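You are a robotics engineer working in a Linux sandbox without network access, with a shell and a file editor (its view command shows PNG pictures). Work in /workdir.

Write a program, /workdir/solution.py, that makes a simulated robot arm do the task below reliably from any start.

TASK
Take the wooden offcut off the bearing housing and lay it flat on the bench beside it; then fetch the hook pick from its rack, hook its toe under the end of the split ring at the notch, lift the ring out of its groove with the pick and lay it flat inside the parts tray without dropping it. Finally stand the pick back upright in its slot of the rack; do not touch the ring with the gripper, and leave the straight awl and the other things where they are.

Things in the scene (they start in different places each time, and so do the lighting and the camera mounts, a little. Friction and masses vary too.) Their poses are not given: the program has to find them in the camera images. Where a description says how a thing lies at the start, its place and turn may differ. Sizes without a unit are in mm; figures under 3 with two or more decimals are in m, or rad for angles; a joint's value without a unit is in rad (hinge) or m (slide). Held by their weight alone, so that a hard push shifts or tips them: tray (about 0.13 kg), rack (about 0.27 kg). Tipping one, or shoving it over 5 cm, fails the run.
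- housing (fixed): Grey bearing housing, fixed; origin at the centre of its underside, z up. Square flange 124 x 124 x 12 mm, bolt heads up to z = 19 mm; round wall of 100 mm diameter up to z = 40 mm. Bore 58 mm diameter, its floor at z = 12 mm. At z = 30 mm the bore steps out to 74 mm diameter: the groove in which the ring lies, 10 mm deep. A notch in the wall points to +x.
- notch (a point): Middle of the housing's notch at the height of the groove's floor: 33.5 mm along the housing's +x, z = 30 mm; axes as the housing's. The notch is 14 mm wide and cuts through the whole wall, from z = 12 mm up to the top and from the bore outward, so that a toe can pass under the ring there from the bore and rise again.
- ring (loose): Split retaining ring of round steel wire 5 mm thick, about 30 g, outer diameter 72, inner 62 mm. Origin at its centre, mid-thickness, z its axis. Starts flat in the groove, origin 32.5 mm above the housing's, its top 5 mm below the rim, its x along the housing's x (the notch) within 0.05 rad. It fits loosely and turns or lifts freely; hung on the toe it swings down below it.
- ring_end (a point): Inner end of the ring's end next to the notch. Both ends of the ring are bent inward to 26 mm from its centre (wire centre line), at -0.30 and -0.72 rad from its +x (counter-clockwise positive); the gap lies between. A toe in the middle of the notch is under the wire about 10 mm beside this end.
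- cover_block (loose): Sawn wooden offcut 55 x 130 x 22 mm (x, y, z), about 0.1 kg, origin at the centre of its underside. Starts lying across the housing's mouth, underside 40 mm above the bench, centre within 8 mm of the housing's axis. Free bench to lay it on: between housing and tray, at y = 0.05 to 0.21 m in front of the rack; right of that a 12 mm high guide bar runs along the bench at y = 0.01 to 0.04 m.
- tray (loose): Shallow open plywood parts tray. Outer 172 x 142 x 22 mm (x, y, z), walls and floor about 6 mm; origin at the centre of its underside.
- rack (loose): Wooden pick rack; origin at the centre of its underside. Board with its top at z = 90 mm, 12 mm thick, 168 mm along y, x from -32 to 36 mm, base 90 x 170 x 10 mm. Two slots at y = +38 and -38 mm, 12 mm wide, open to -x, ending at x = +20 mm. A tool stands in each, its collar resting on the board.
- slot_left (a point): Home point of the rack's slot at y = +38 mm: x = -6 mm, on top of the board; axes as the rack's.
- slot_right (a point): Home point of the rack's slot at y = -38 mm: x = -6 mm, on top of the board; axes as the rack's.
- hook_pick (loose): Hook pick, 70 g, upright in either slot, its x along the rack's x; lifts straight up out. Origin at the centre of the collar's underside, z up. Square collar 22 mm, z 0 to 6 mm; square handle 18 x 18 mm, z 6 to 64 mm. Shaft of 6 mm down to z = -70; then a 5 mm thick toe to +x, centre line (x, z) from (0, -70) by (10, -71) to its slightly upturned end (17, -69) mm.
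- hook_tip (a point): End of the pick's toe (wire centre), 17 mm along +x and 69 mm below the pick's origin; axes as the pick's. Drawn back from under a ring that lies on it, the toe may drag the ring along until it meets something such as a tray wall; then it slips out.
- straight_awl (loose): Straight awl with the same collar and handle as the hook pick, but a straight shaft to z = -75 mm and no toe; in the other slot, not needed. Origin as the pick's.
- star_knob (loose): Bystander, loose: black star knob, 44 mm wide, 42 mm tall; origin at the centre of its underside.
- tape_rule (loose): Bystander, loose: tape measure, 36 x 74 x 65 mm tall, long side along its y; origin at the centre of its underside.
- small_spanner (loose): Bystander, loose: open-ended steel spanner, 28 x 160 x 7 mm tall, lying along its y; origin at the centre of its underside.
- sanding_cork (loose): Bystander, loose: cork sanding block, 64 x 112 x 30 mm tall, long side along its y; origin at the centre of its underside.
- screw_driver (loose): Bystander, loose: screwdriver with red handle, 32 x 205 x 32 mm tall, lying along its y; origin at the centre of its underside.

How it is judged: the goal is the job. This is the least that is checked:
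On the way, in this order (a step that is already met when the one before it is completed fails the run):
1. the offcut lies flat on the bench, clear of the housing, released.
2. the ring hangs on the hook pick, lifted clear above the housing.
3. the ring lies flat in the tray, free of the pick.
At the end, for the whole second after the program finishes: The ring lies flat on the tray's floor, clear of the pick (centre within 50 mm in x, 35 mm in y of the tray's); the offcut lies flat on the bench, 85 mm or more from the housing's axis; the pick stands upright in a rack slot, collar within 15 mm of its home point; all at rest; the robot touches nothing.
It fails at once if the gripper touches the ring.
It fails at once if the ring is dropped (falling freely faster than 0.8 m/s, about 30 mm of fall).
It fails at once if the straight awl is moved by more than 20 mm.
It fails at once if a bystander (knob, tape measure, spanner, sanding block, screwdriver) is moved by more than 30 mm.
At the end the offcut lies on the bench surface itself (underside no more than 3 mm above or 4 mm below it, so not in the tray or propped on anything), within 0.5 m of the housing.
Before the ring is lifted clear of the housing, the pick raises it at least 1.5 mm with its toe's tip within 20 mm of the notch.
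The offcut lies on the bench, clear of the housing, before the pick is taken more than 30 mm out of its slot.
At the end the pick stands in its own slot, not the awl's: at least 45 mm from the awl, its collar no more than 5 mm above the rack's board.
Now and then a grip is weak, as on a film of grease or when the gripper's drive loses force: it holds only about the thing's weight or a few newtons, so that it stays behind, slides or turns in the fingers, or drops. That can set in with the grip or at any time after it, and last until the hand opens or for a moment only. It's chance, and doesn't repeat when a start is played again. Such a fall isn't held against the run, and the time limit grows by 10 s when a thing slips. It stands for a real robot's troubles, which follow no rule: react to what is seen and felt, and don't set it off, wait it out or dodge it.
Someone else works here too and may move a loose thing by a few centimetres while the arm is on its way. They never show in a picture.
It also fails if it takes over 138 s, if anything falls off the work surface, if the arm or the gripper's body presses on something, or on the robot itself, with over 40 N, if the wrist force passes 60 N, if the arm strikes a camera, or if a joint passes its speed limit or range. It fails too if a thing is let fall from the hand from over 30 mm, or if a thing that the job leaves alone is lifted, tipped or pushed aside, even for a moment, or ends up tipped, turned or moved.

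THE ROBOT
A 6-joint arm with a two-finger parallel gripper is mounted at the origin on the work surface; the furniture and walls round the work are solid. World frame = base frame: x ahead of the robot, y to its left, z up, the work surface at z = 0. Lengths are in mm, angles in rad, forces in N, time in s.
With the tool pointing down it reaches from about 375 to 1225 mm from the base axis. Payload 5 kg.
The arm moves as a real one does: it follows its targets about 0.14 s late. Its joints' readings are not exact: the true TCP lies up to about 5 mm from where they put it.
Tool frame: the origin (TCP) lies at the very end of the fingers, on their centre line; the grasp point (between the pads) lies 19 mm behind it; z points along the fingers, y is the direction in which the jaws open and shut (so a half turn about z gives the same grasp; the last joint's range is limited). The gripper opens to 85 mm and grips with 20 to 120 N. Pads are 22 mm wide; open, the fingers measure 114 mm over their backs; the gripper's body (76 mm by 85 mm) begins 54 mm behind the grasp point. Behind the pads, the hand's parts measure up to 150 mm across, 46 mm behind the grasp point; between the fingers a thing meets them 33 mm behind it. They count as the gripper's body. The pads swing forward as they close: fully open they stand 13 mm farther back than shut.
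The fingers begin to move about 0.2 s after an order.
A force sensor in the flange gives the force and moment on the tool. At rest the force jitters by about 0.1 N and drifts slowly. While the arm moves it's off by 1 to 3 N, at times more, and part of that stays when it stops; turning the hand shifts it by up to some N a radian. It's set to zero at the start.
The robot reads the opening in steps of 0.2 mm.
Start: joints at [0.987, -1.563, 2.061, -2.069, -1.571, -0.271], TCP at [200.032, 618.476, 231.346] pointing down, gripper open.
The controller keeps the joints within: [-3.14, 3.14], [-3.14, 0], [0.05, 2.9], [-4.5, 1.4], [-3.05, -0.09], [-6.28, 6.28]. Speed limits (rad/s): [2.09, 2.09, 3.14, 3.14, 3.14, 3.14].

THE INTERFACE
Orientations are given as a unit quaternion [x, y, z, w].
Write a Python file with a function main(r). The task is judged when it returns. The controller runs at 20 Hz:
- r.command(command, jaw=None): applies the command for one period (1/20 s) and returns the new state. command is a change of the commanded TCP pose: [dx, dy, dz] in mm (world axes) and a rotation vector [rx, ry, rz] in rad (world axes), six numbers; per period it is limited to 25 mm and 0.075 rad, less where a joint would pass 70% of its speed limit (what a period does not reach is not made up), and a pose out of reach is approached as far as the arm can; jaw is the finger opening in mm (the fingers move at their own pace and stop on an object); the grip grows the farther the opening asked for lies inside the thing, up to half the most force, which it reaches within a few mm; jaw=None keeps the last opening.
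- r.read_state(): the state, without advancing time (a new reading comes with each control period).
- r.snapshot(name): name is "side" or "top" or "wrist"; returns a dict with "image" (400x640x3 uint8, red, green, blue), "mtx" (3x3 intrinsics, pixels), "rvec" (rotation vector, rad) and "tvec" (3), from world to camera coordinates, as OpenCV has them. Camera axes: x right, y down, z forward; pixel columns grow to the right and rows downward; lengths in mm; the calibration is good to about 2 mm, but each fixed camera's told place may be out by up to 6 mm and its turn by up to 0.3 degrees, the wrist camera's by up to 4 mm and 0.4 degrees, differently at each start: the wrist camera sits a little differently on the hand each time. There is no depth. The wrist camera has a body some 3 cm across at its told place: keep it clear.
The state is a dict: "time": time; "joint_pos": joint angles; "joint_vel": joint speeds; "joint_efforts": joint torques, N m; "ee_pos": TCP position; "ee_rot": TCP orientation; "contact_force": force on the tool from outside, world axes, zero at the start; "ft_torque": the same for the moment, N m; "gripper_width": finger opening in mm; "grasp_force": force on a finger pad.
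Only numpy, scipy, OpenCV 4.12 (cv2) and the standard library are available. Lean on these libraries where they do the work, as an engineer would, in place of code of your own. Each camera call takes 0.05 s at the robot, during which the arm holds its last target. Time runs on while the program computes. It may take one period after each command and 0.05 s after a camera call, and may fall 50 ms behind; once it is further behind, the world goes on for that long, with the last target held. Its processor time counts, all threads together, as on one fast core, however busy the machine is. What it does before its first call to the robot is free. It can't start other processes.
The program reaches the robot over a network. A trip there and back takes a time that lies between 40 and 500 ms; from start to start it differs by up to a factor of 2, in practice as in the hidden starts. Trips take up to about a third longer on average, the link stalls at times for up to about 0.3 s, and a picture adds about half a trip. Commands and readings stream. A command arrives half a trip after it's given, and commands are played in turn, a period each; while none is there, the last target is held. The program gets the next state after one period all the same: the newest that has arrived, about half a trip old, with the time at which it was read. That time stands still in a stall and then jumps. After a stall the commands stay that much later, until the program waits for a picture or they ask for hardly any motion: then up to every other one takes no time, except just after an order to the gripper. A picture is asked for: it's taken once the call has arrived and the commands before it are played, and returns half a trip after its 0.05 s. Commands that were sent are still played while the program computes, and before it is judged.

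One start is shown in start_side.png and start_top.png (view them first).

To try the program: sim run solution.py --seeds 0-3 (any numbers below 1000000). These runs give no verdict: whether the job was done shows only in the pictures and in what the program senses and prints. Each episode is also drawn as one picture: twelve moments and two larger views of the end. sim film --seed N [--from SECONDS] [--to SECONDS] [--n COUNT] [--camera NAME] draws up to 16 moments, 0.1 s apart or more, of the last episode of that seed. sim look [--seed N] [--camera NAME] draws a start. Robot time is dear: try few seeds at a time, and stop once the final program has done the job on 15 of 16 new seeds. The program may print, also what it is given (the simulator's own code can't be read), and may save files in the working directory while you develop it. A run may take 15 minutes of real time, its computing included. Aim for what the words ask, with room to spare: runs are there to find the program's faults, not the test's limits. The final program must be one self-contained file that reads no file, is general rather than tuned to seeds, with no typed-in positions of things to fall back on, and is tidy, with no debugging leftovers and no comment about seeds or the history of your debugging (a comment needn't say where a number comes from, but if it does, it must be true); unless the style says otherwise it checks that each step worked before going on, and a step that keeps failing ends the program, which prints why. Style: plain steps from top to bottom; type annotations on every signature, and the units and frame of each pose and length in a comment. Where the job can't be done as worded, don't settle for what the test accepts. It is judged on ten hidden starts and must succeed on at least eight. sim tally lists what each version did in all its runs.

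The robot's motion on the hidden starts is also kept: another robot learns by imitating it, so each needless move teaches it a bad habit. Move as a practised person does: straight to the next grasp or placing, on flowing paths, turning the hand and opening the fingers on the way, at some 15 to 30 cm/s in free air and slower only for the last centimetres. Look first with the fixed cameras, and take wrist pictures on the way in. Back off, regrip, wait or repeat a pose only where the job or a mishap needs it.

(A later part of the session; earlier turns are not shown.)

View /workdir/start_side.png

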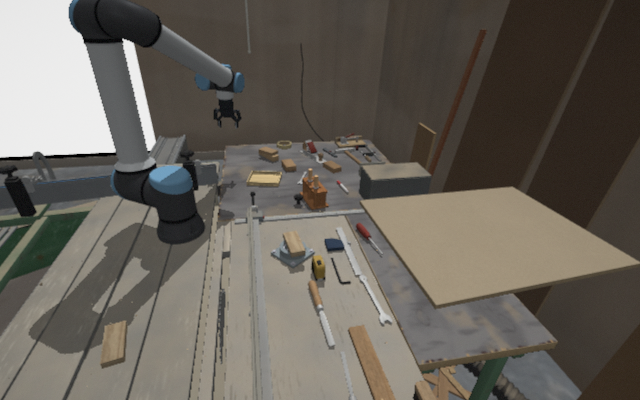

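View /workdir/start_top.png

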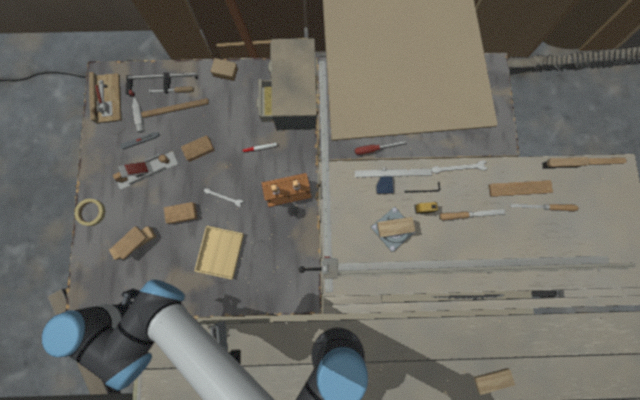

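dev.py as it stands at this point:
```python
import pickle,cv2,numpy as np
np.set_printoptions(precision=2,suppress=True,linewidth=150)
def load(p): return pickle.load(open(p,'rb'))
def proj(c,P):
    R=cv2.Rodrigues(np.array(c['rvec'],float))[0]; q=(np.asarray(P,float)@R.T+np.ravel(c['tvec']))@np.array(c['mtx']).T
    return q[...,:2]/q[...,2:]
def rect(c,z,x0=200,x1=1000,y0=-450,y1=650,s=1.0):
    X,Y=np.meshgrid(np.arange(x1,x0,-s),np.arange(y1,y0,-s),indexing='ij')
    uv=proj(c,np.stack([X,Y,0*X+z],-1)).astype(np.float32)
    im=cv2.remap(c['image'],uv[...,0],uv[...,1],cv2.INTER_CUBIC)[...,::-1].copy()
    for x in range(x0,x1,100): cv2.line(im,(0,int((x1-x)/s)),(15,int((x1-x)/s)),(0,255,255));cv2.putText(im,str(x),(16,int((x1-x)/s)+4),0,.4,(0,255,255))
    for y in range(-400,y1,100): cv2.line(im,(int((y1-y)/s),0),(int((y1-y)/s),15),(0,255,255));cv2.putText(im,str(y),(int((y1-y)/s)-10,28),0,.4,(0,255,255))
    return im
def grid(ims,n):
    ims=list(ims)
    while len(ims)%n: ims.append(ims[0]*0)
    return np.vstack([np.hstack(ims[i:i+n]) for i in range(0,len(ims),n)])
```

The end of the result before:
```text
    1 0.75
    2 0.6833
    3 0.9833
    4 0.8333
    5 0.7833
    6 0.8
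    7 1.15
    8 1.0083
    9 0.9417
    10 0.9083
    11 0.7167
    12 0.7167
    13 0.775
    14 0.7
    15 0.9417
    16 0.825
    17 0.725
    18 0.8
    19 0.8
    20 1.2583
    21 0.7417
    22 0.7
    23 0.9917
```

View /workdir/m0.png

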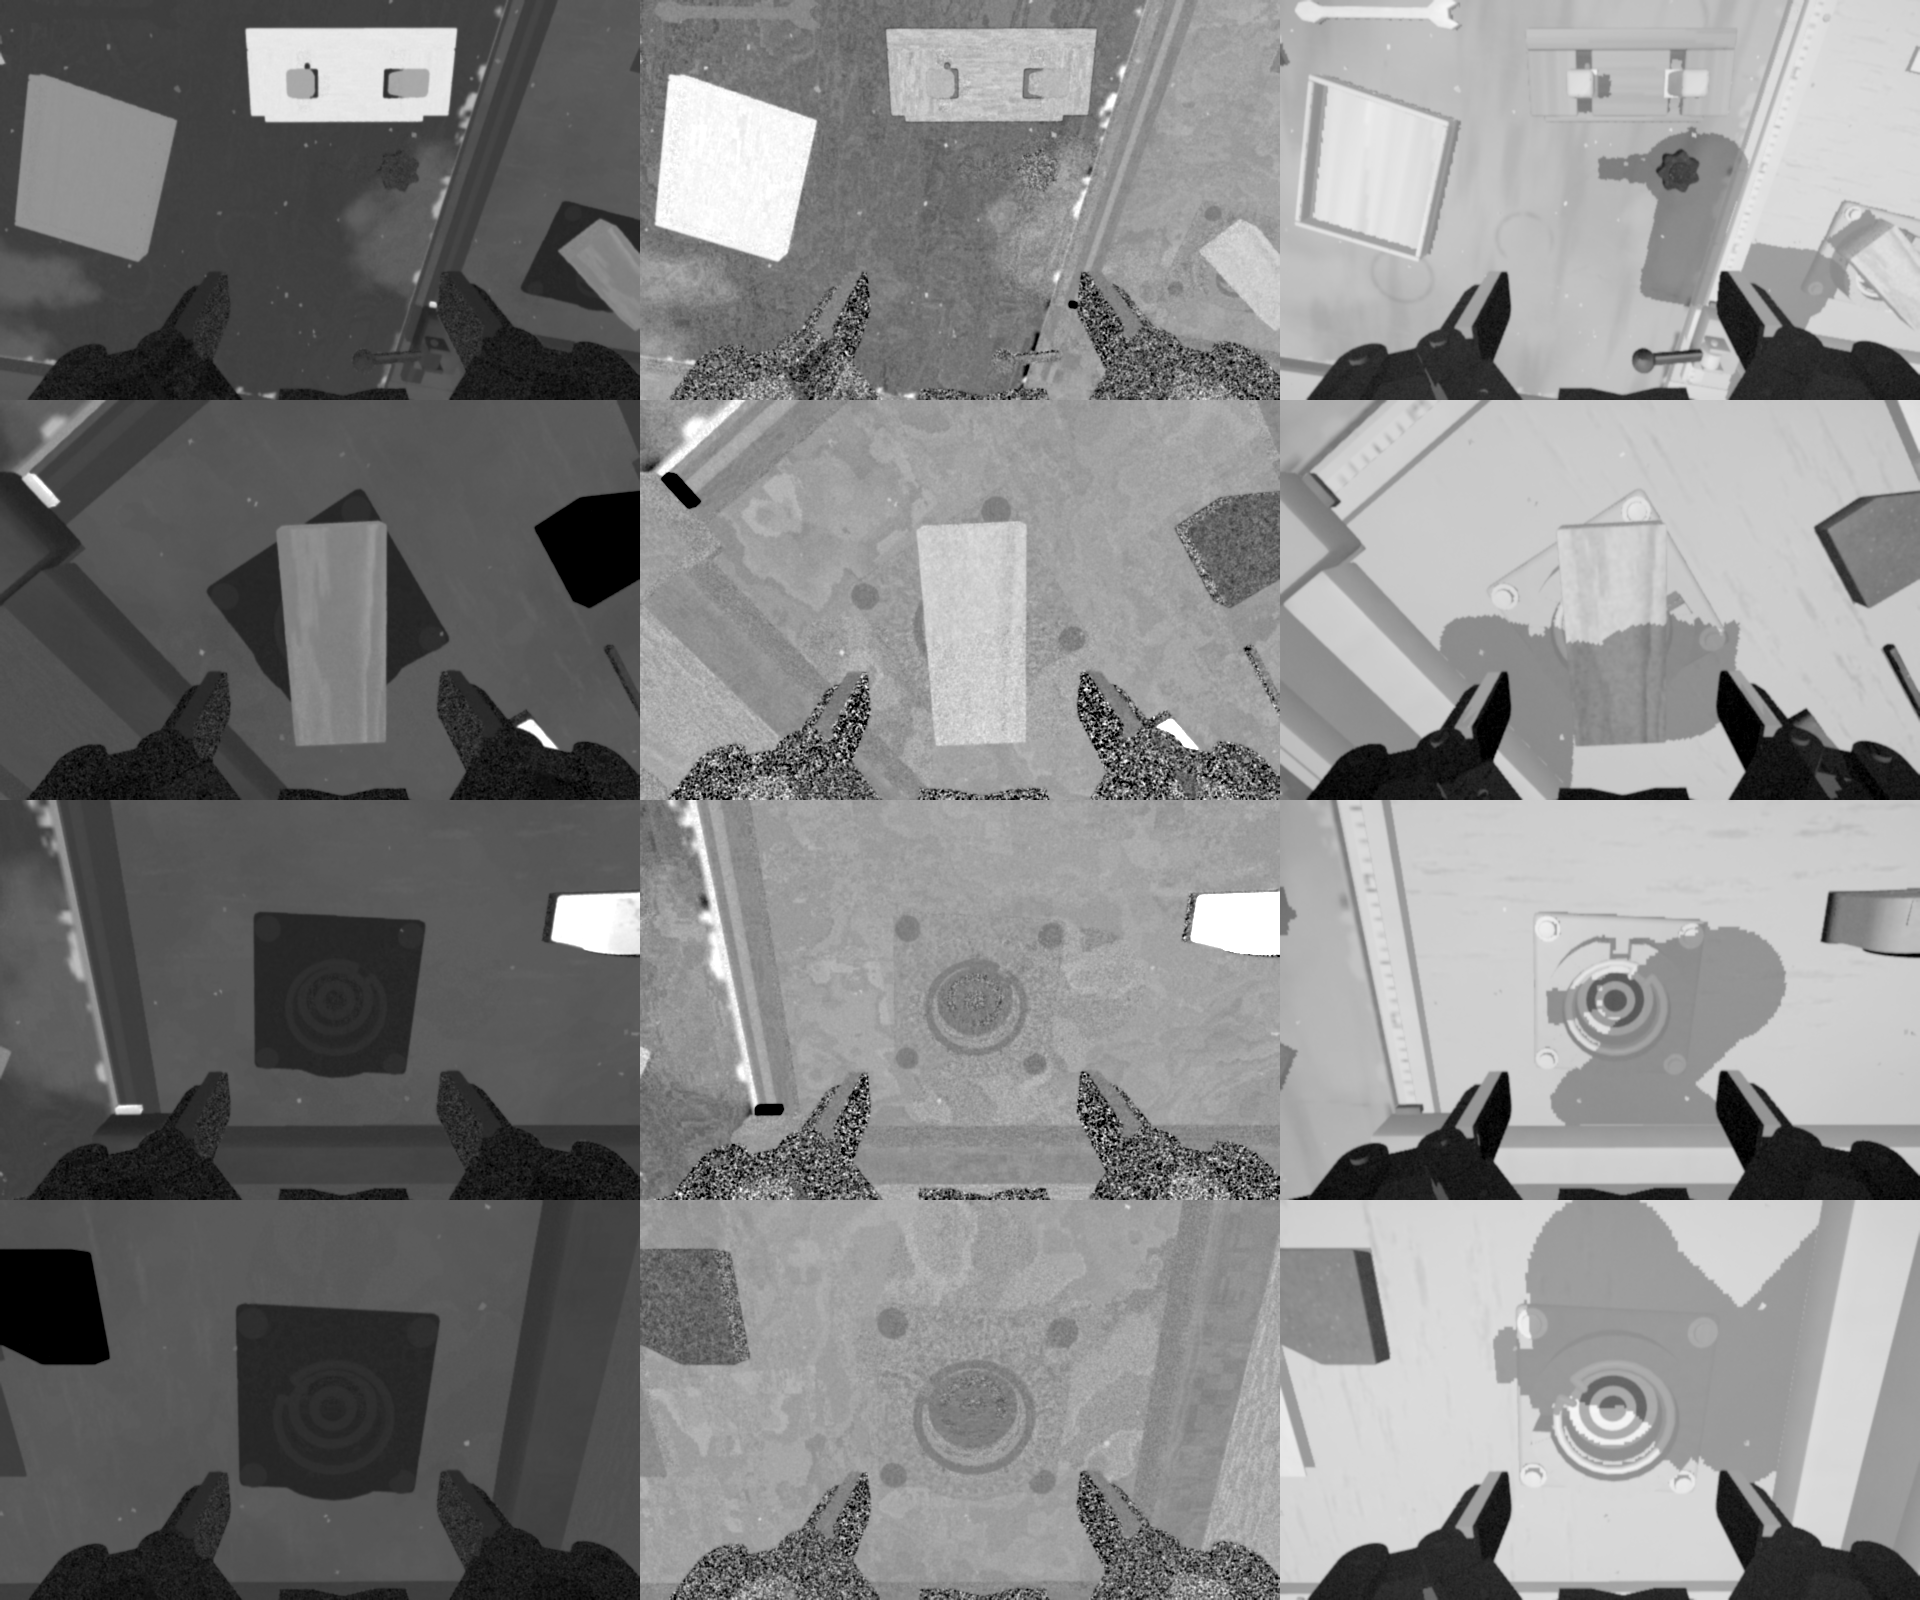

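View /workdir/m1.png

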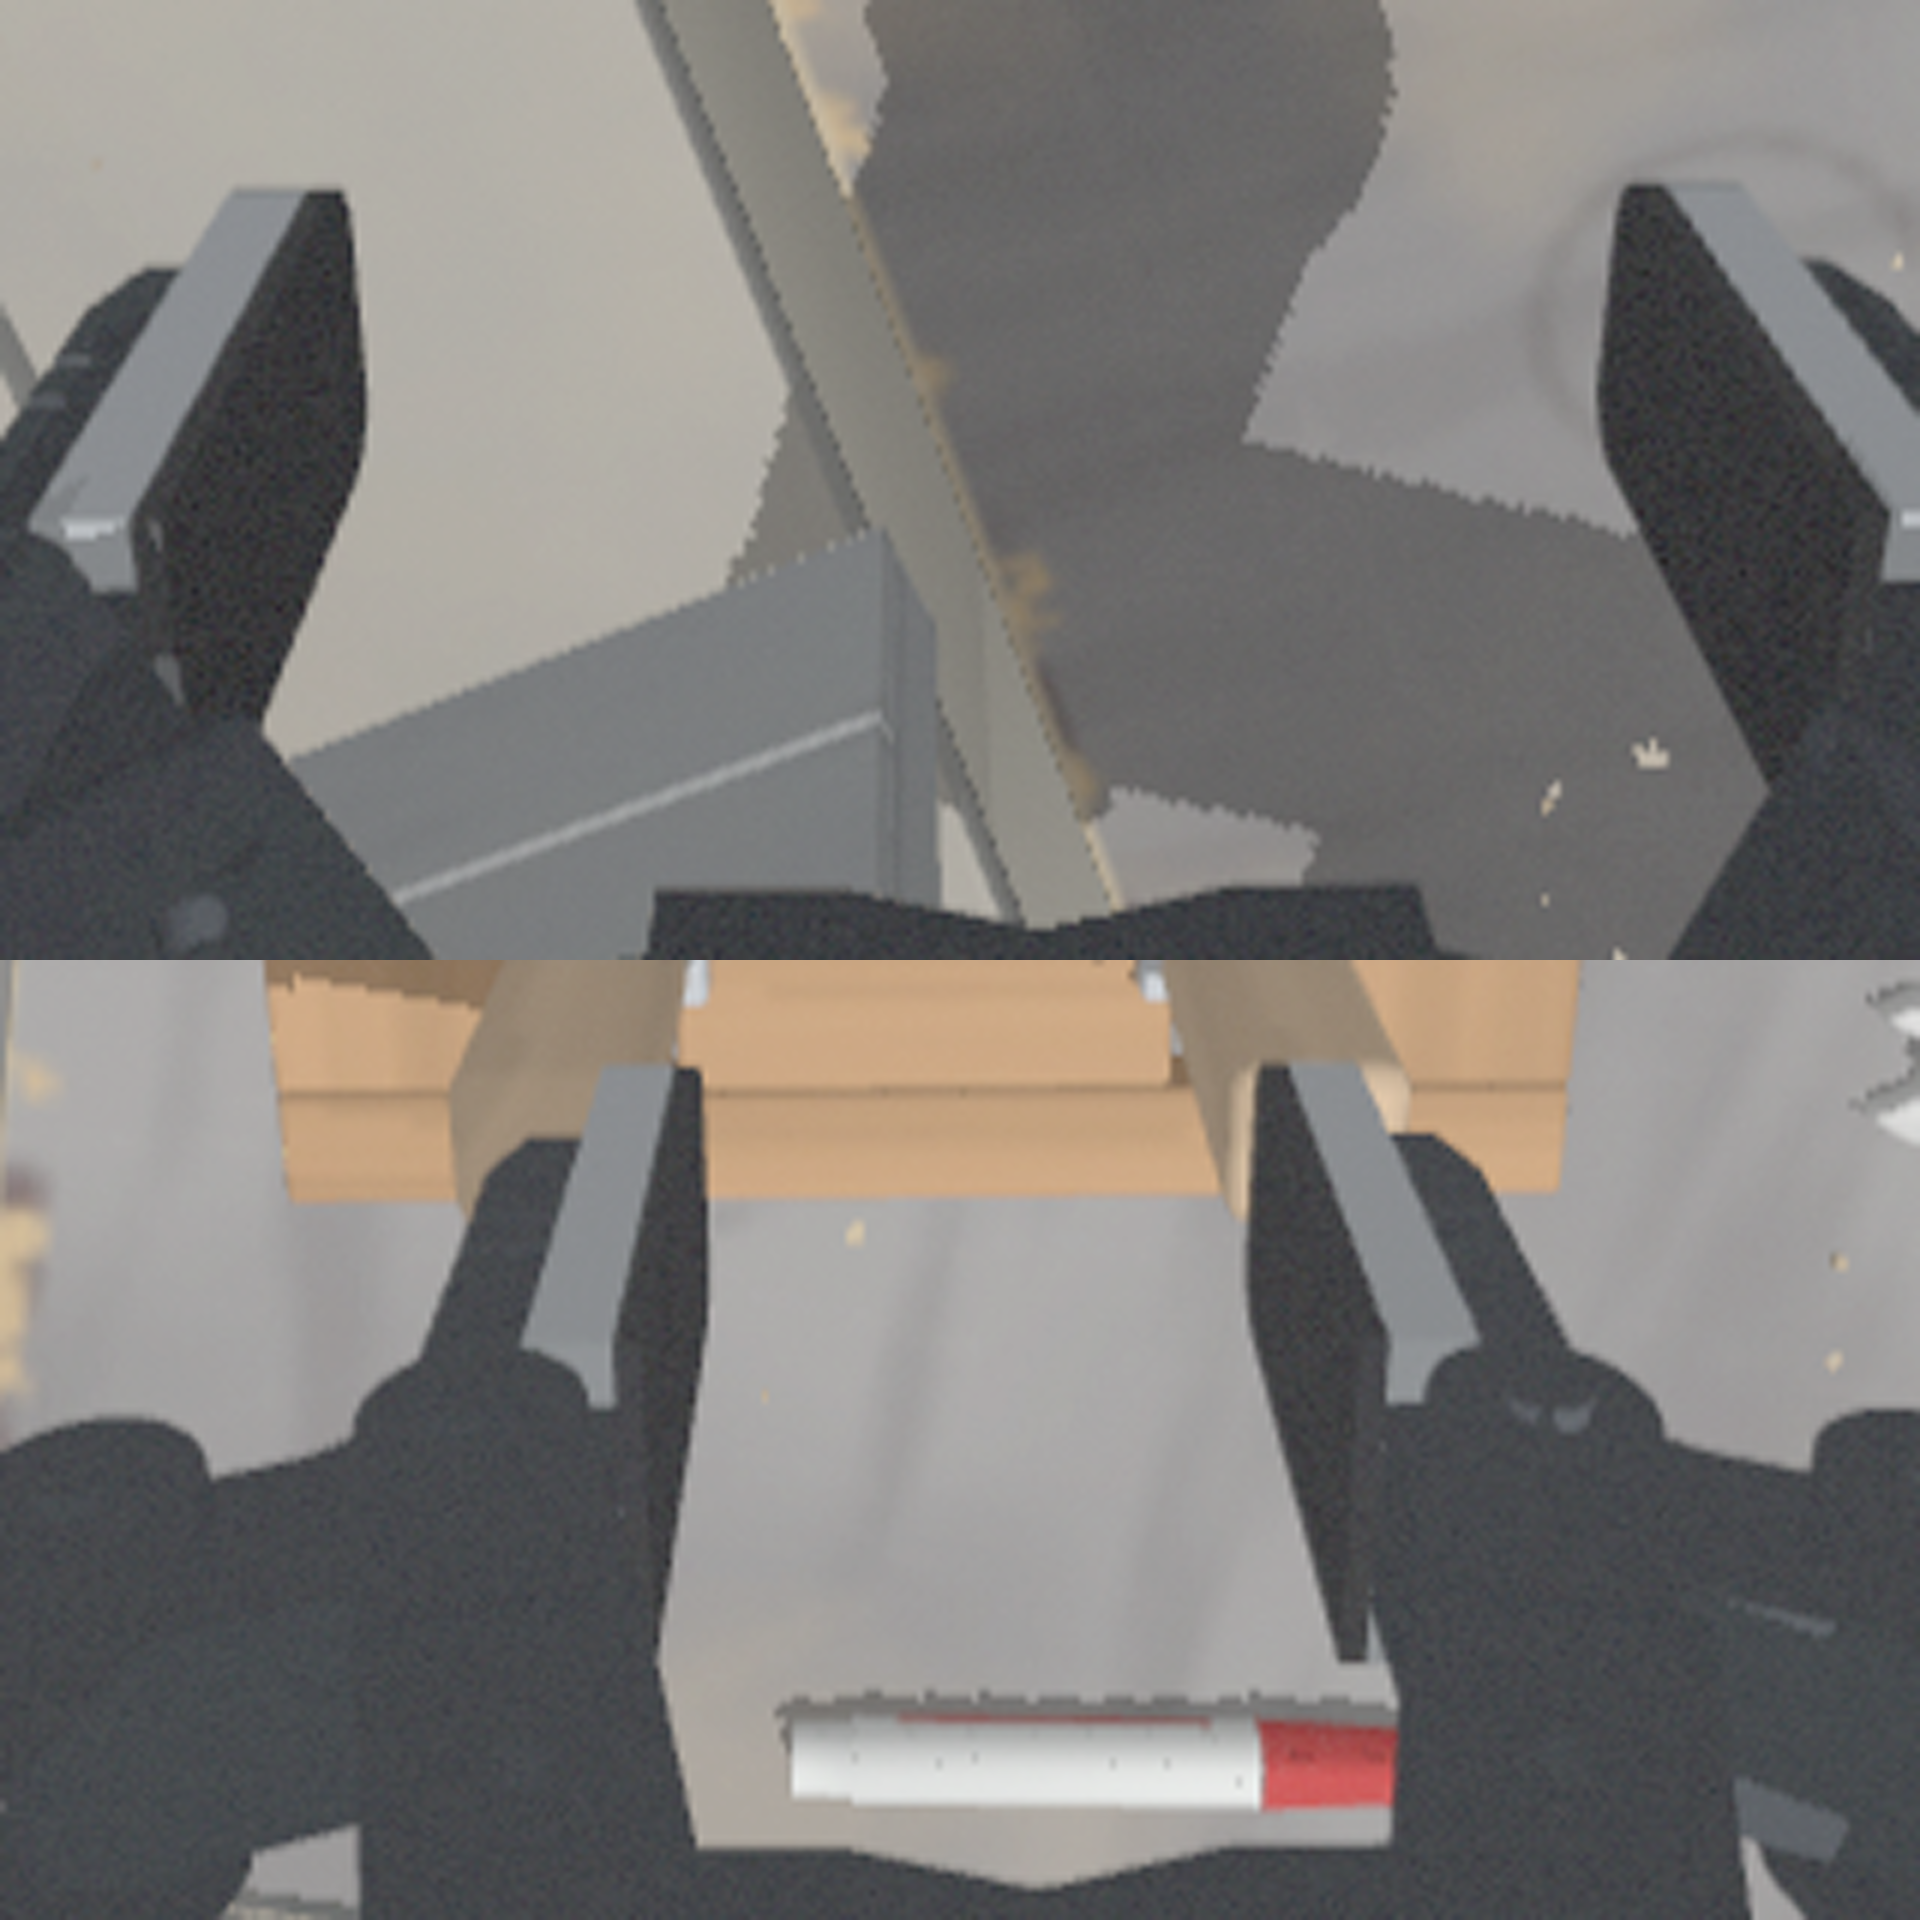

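```bash
cd /workdir; python3 -c "
from dev import *
from scipy.spatial.transform import Rotation as R
o=[];tp=[]
for k in range(24):
  d=load(f'data/start_{k}.pkl');c=d['wrist'];s=d['state']
  Rm=cv2.Rodrigues(np.array(c['rvec']))[0];C=-Rm.T@np.ravel(c['tvec']);T=R.from_quat(s['ee_rot']).as_matrix()
  print(k,s['ee_pos'],T.T@(C-s['ee_pos']),R.from_matrix(T.T@Rm.T).as_rotvec()*57.3,c['mtx'][[0,0,1],[0,2,2]],s['gripper_width'])
  im=(255*(c['image'][250:400,150:510,::-1]/255.)**.6).astype(np.uint8)
  P=np.array([[x,y,z] for x in(-11,11) for y in (-42.7,42.7) for z in (-13,-50.5)])
  for u in proj(c,P@T.T+s['ee_pos']): cv2.circle(im,(round(u[0]-150),round(u[1]-250)),1,(0,0,255),-1)
  o.append(im)
  t=d['top'].copy();L=np.log(cv2.GaussianBlur(t['image'].astype(np.float32),(0,0),.6)+2)
  a=L[...,0]-L[...,2];b=L[...,1]-(L[...,0]+L[...,2])/2
  t['image']=np.clip(np.dstack([(a+.4)*200]*3),0,255).astype(np.uint8)
  tp.append(rect(t,0,250,800,-400,650,2.2))
cv2.imwrite('m0.png',grid(o,5));cv2.imwrite('m1.png',grid(tp,4))
"
```

View /workdir/m0.png

View /workdir/m1.png

```text
0 [200.03 618.48 231.34] [  77.82   -3.29 -141.95] [-13.94 -13.9   89.2 ] [356.13 322.56 199.03] 85.355
1 [200.03 618.48 231.35] [  77.82   -3.29 -141.94] [-13.94 -13.9   89.2 ] [356.13 322.56 199.03] 85.355
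2 [200.03 618.47 231.35] [  77.82   -3.29 -141.94] [-13.94 -13.9   89.2 ] [356.13 322.56 199.03] 85.355
3 [200.03 618.48 231.35] [  77.82   -3.29 -141.94] [-13.94 -13.9   89.2 ] [356.13 322.56 199.03] 85.355
4 [200.03 618.48 231.34] [  77.82   -3.29 -141.95] [-13.94 -13.9   89.2 ] [356.13 322.56 199.03] 85.355
5 [200.03 618.48 231.35] [  77.81   -3.29 -141.95] [-13.94 -13.9   89.2 ] [356.13 322.56 199.03] 85.355
6 [200.02 618.48 231.34] [  77.82   -3.29 -141.95] [-13.94 -13.9   89.2 ] [356.13 322.56 199.03] 85.355
7 [200.03 618.48 231.35] [  77.82   -3.29 -141.94] [-13.94 -13.9   89.2 ] [356.13 322.56 199.03] 85.355
8 [200.03 618.48 231.35] [  77.81   -3.3  -141.94] [-13.94 -13.9   89.2 ] [356.13 322.56 199.03] 85.355
9 [200.03 618.48 231.35] [  77.81   -3.29 -141.95] [-13.94 -13.9   89.2 ] [356.13 322.56 199.03] 85.355
10 [200.03 618.48 231.35] [  77.82   -3.29 -141.94] [-13.94 -13.9   89.2 ] [356.13 322.56 199.03] 85.355
11 [200.04 618.48 231.35] [  77.81   -3.3  -141.94] [-13.94 -13.9   89.2 ] [356.13 322.56 199.03] 85.355
12 [200.03 618.48 231.35] [  77.82   -3.29 -141.95] [-13.94 -13.9   89.2 ] [356.13 322.56 199.03] 85.355
13 [200.04 618.48 231.35] [  77.81   -3.3  -141.95] [-13.94 -13.9   89.2 ] [356.13 322.56 199.03] 85.355
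14 [200.03 618.48 231.35] [  77.81   -3.29 -141.94] [-13.94 -13.9   89.2 ] [356.13 322.56 199.03] 85.355
15 [200.03 618.48 231.34] [  77.82   -3.29 -141.95] [-13.94 -13.9   89.2 ] [356.13 322.56 199.03] 85.355
16 [200.03 618.47 231.34] [  77.82   -3.3  -141.95] [-13.94 -13.9   89.2 ] [356.13 322.56 199.03] 85.355
17 [200.03 618.48 231.34] [  77.82   -3.3  -141.95] [-13.94 -13.9   89.2 ] [356.13 322.56 199.03] 85.355
18 [200.04 618.48 231.35] [  77.81   -3.29 -141.94] [-13.94 -13.9   89.2 ] [356.13 322.56 199.03] 85.355
19 [200.03 618.48 231.35] [  77.81   -3.29 -141.94] [-13.94 -13.9   89.2 ] [356.13 322.56 199.03] 85.355
20 [200.03 618.47 231.34] [  77.82   -3.29 -141.95] [-13.94 -13.9   89.2 ] [356.13 322.56 199.03] 85.355
21 [200.03 618.48 231.35] [  77.82   -3.29 -141.95] [-13.94 -13.9   89.2 ] [356.13 322.56 199.03] 85.355
22 [200.04 618.48 231.34] [  77.81   -3.3  -141.95] [-13.94 -13.9   89.2 ] [356.13 322.56 199.03] 85.355
23 [200.03 618.47 231.35] [  77.82   -3.29 -141.94] [-13.94 -13.9   89.2 ] [356.13 322.56 199.03] 85.355
```

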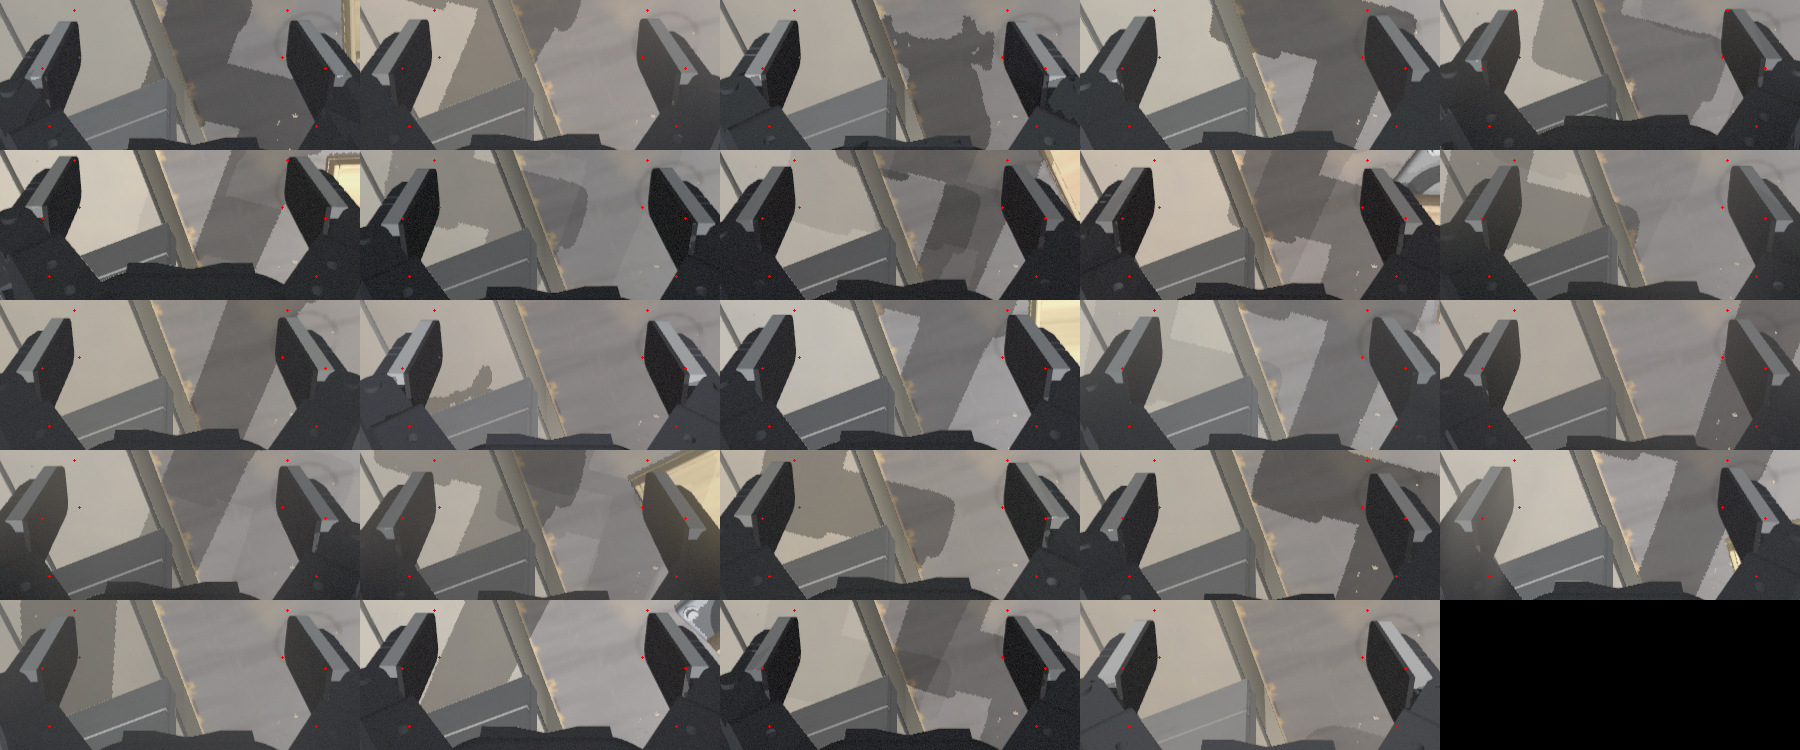

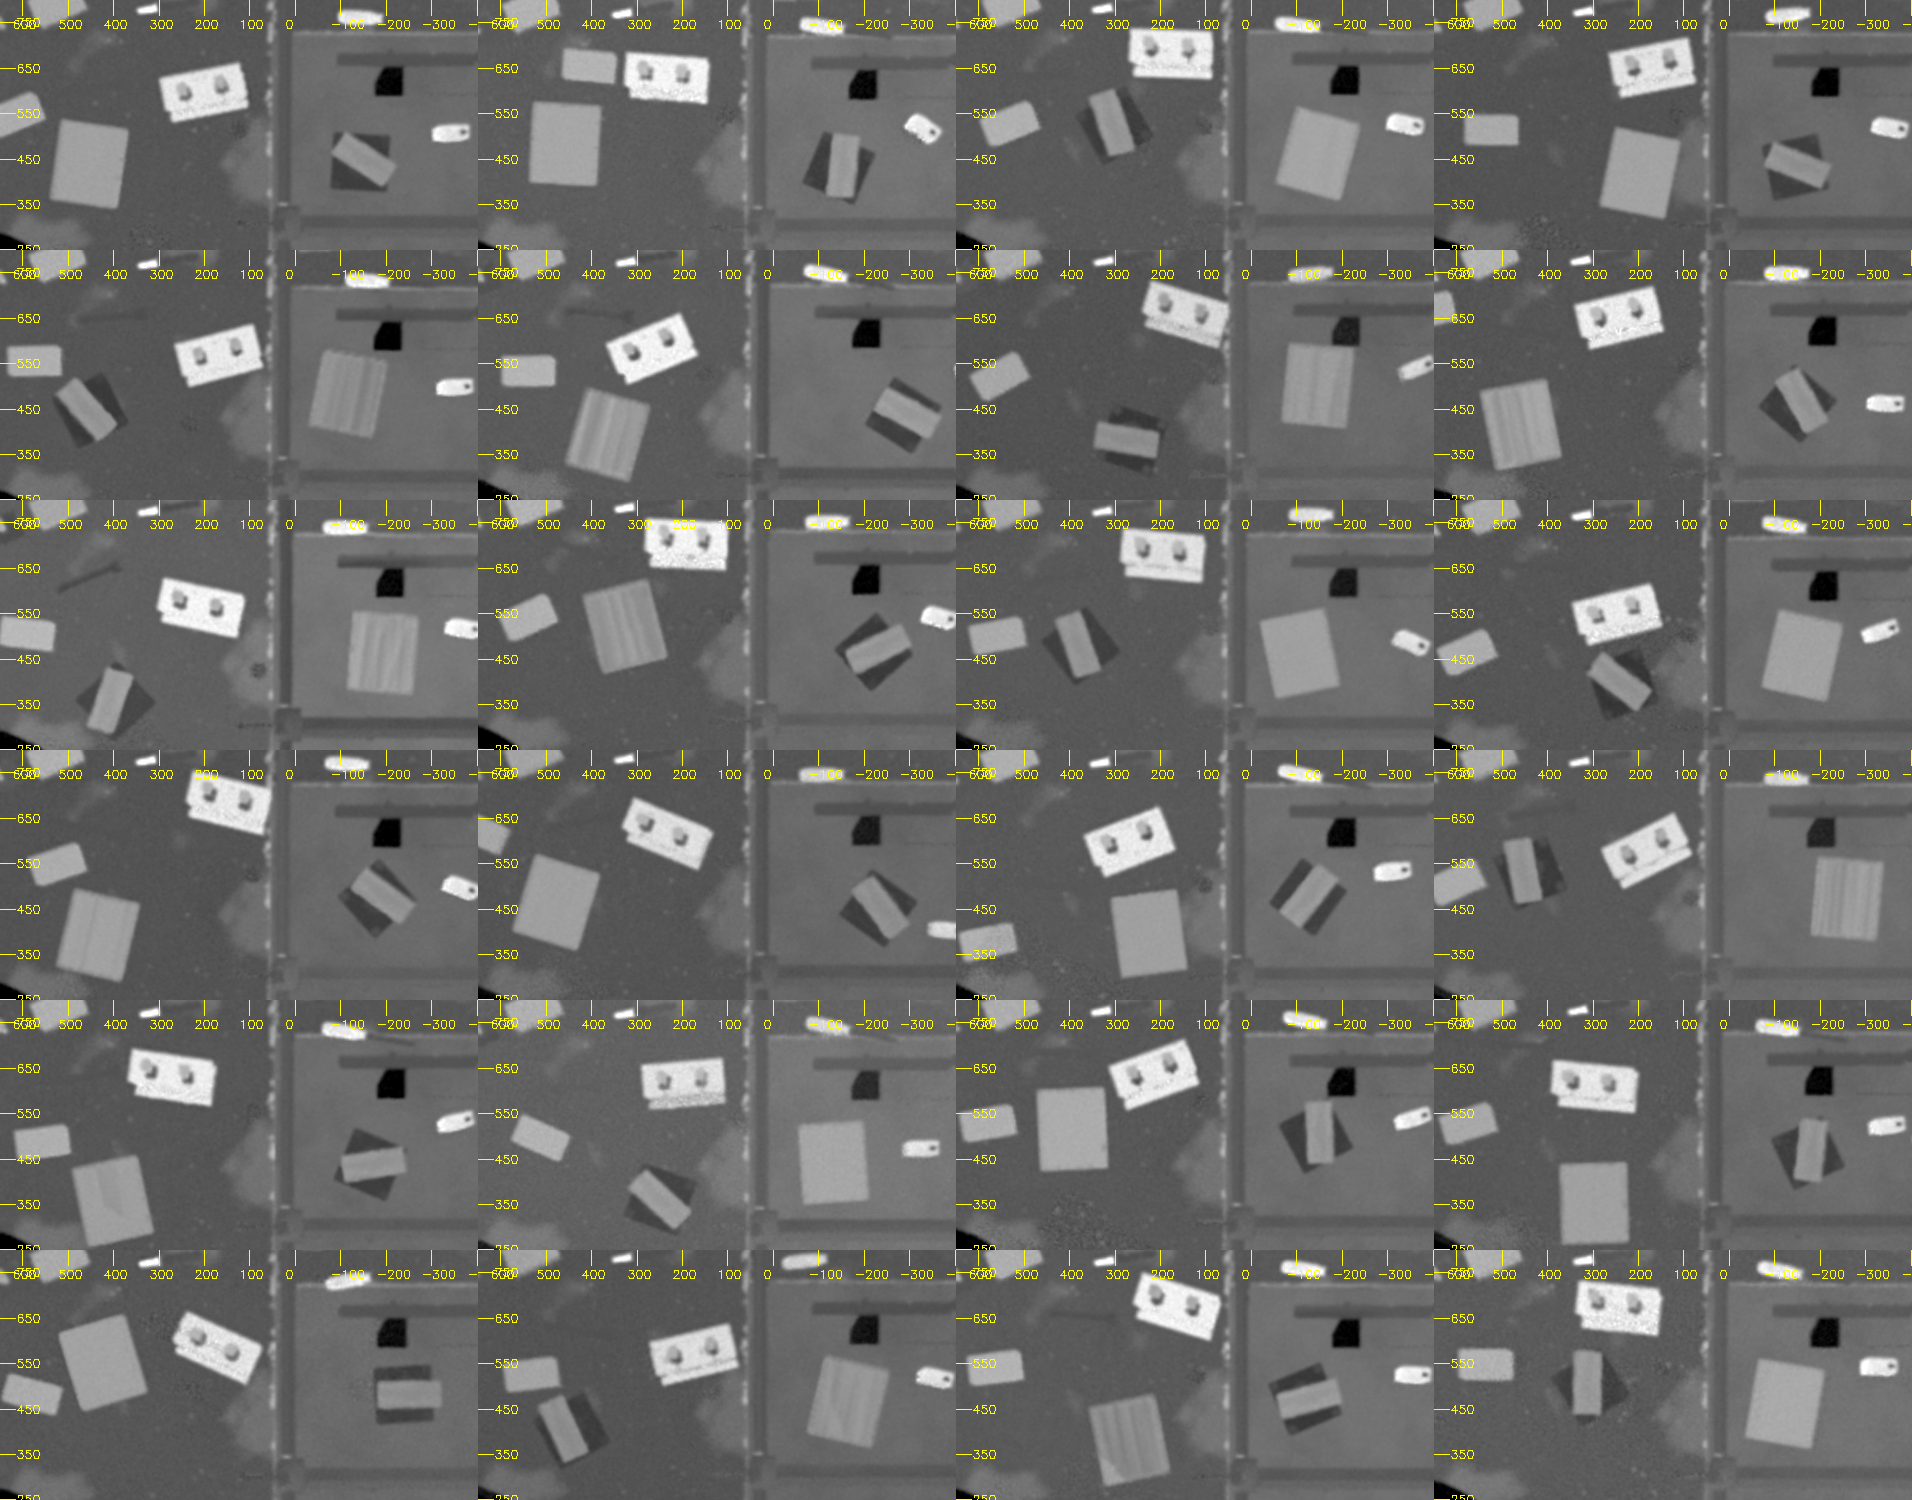

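```bash
cd /workdir; cat > vis.py <<'E'
from __future__ import annotations
from dataclasses import dataclass
from itertools import product
from typing import Any, Callable, Sequence
import cv2
import numpy as np
from scipy.optimize import least_squares
from scipy.spatial.transform import Rotation
Array = np.ndarray

def frame(x=0.,y=0.,z=0.,yaw=0.,pitch=0.,roll=0.):
    m=np.eye(4); m[:3,:3]=Rotation.from_euler("ZYX",[yaw,pitch,roll]).as_matrix(); m[:3,3]=x,y,z
    return m
def apply(m,p): return np.asarray(p,float)@m[:3,:3].T+m[:3,3]
def box(x,y,z): return np.array(list(product(x,y,z)),float)
def hand_of(s):
    m=np.eye(4); m[:3,:3]=Rotation.from_quat(s["ee_rot"]).as_matrix()@np.diag([1.,-1,-1]); m[:3,3]=s["ee_pos"]; return m
def extr(c):
    m=np.eye(4); m[:3,:3]=Rotation.from_rotvec(np.ravel(c["rvec"])).as_matrix(); m[:3,3]=np.ravel(c["tvec"]); return m
class View:
    def __init__(s,c,w2c):
        s.K=np.array(c["mtx"],float); s.w2c=w2c; s.image=c["image"]
        L=np.log(cv2.GaussianBlur(c["image"].astype(np.float32),(0,0),.7)+2)
        s.warm=L[...,0]-L[...,2]; s.light=L.mean(2); s.green=L[...,1]-(L[...,0]+L[...,2])/2
        s.blind=np.zeros(s.warm.shape,np.uint8)
    def px(s,p):
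        q=apply(s.w2c,p)@s.K.T; return q[...,:2]/q[...,2:]
def sample(ch,uv,border=0.):
    uv=uv.astype(np.float32); sh=uv.shape[:-1]; uv=uv.reshape(-1,sh[-1],2)
    return cv2.remap(ch,uv[...,0],uv[...,1],cv2.INTER_LINEAR,borderValue=border).reshape(sh)
def find_edges(ch,uv,n,reach):
    st=np.arange(-reach-1,reach+1.01,.5)
    prof=sample(ch,uv[:,None]+st[None,:,None]*n[:,None])
    g=prof[:,:-4]-prof[:,4:]; st=st[2:-2]
    k=np.clip((g*(1-.5*(st/reach)**2)).argmax(1),1,len(st)-2); i=np.arange(len(k))
    a,b,c=g[i,k-1],g[i,k],g[i,k+1]
    return st[k]+.5*np.clip(.5*(c-a)/np.maximum(2*b-a-c,1e-6),-1,1),b
E
cat > cal.py <<'E'
from dev import *
from vis import *
D=[load(f'data/start_{k}.pkl') for k in range(24)]
def model(g):
    zt,xf,ye,zc=g
    segs=[((5,42.6,zt),(-5,42.6,zt),10,1),((xf,42.6,21),(xf,42.6,33),8,1),((11,ye,44),(11,ye,20),12,1),((11,44.3,zc),(11,43.2,zc),3,1)]
    P=[];T=[];G=[]
    for j,(a,b,n,_) in enumerate(segs):
        for sg in (1,-1):
            p=np.linspace(a,b,n)*[1,sg,1];P.append(p);T.append(np.tile((p[-1]-p[0])*sg,(n,1)));G+= [j]*n
    return np.vstack(P),np.vstack(T),np.array(G)
def run(g,show=False):
  P,T,G=model(g);out=[];res=[];ims=[]
  for d in D:
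    m=extr(d['wrist'])@hand_of(d['state']);v=View(d['wrist'],m)
    a=v.px(P);t=v.px(P+.01*T)-a;t/=np.linalg.norm(t,axis=1)[:,None];n=np.c_[-t[:,1],t[:,0]]
    c=np.array(list(product(np.arange(-6,6.1,.75),repeat=3)))
    u=v.px(P[None]+c[:,None]);l=cv2.GaussianBlur(v.light,(0,0),1)
    sc=np.clip(sample(l,u+2*n)-sample(l,u-2*n),-.5,.5).mean(1);x=c[sc.argmax()]
    for reach in (3,2):
        u=v.px(P+x);o,s=find_edges(-v.light,u,n,reach);tg=u+o[:,None]*n
        f=least_squares(lambda x:((v.px(P+x)-tg)*n).sum(1),x,loss='soft_l1',f_scale=.3);x=f.x
    out.append(x);res.append(f.fun)
    im=cv2.resize((255*(v.image[250:400,150:510,::-1]/255.)**.6).astype(np.uint8),None,fx=2.5,fy=2.5)
    for u in v.px(P+x): cv2.circle(im,(round((u[0]-149.5)*2.5-.5),round((u[1]-249.5)*2.5-.5)),1,(0,0,255),-1)
    ims.append(im)
  out=np.array(out);res=np.array(res)
  print(g,'mean',out.mean(0),'sd',out.std(0),'res',[round(np.median(res[:,G==j]),2) for j in range(4)],np.median(np.abs(res)))
  if show: print(out);print(np.median(res,0));cv2.imwrite('m0.png',grid(ims[:2]+ims[16:22],2))
run((13,-11,44.5,16),True)
E
python3 cal.py
```

View /workdir/m0.png

```text
(13, -11, 44.5, 16) mean [-3.59 -1.53  3.04] sd [2.1  5.93 2.58] res [np.float64(-0.02), np.float64(-0.25), np.float64(-0.05), np.float64(0.09)] 0.9638896706363824
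[[-6.54  6.24  2.69]
 [-5.77 -5.36  2.42]
 [-5.49  6.05  6.38]
 [-1.   -6.08 -1.48]
 [-1.36 -6.51  0.79]
 [-1.    6.57 -1.14]
 [-3.93  6.26  4.03]
 [-1.84 -5.26  4.89]
 [-4.73 -6.23  6.72]
 [-4.64  6.17  0.69]
 [-7.05 -6.19  3.42]
 [-5.42  5.37  0.01]
 [-1.1  -6.57  3.2 ]
 [-4.84  6.05  1.41]
 [-2.09 -6.04  2.18]
 [-5.24 -5.83  6.36]
 [-5.42 -6.5   7.89]
 [-0.64 -6.32  5.74]
 [-2.87 -5.82  3.33]
 [-6.49 -6.68  0.54]
 [-2.    6.22  0.91]
 [-0.51 -6.23  6.16]
 [-4.26  6.13  1.08]
 [-1.84 -6.09  4.8 ]]
[ 0.29  0.18 -0.97 -1.38  0.33  0.11 -0.68  0.48  0.45 -0.51 -0.43 -0.47 -0.22  0.74 -0.23  0.02  0.43  0.36 -0.04  0.19 -1.09  0.26 -0.16  0.01
 -0.43 -0.13 -0.45 -0.14  0.   -0.75 -0.27  0.54 -0.21  0.12 -0.06 -0.36 -0.29 -0.08 -0.15  0.01 -0.17 -0.14 -0.26 -0.04 -0.16  0.06  0.17  1.36
  0.11  0.03 -0.    0.    0.01 -0.02 -0.07 -0.1  -0.05 -0.05  0.08 -0.16  0.48 -0.66 -0.55  0.15  0.45  0.46]
```

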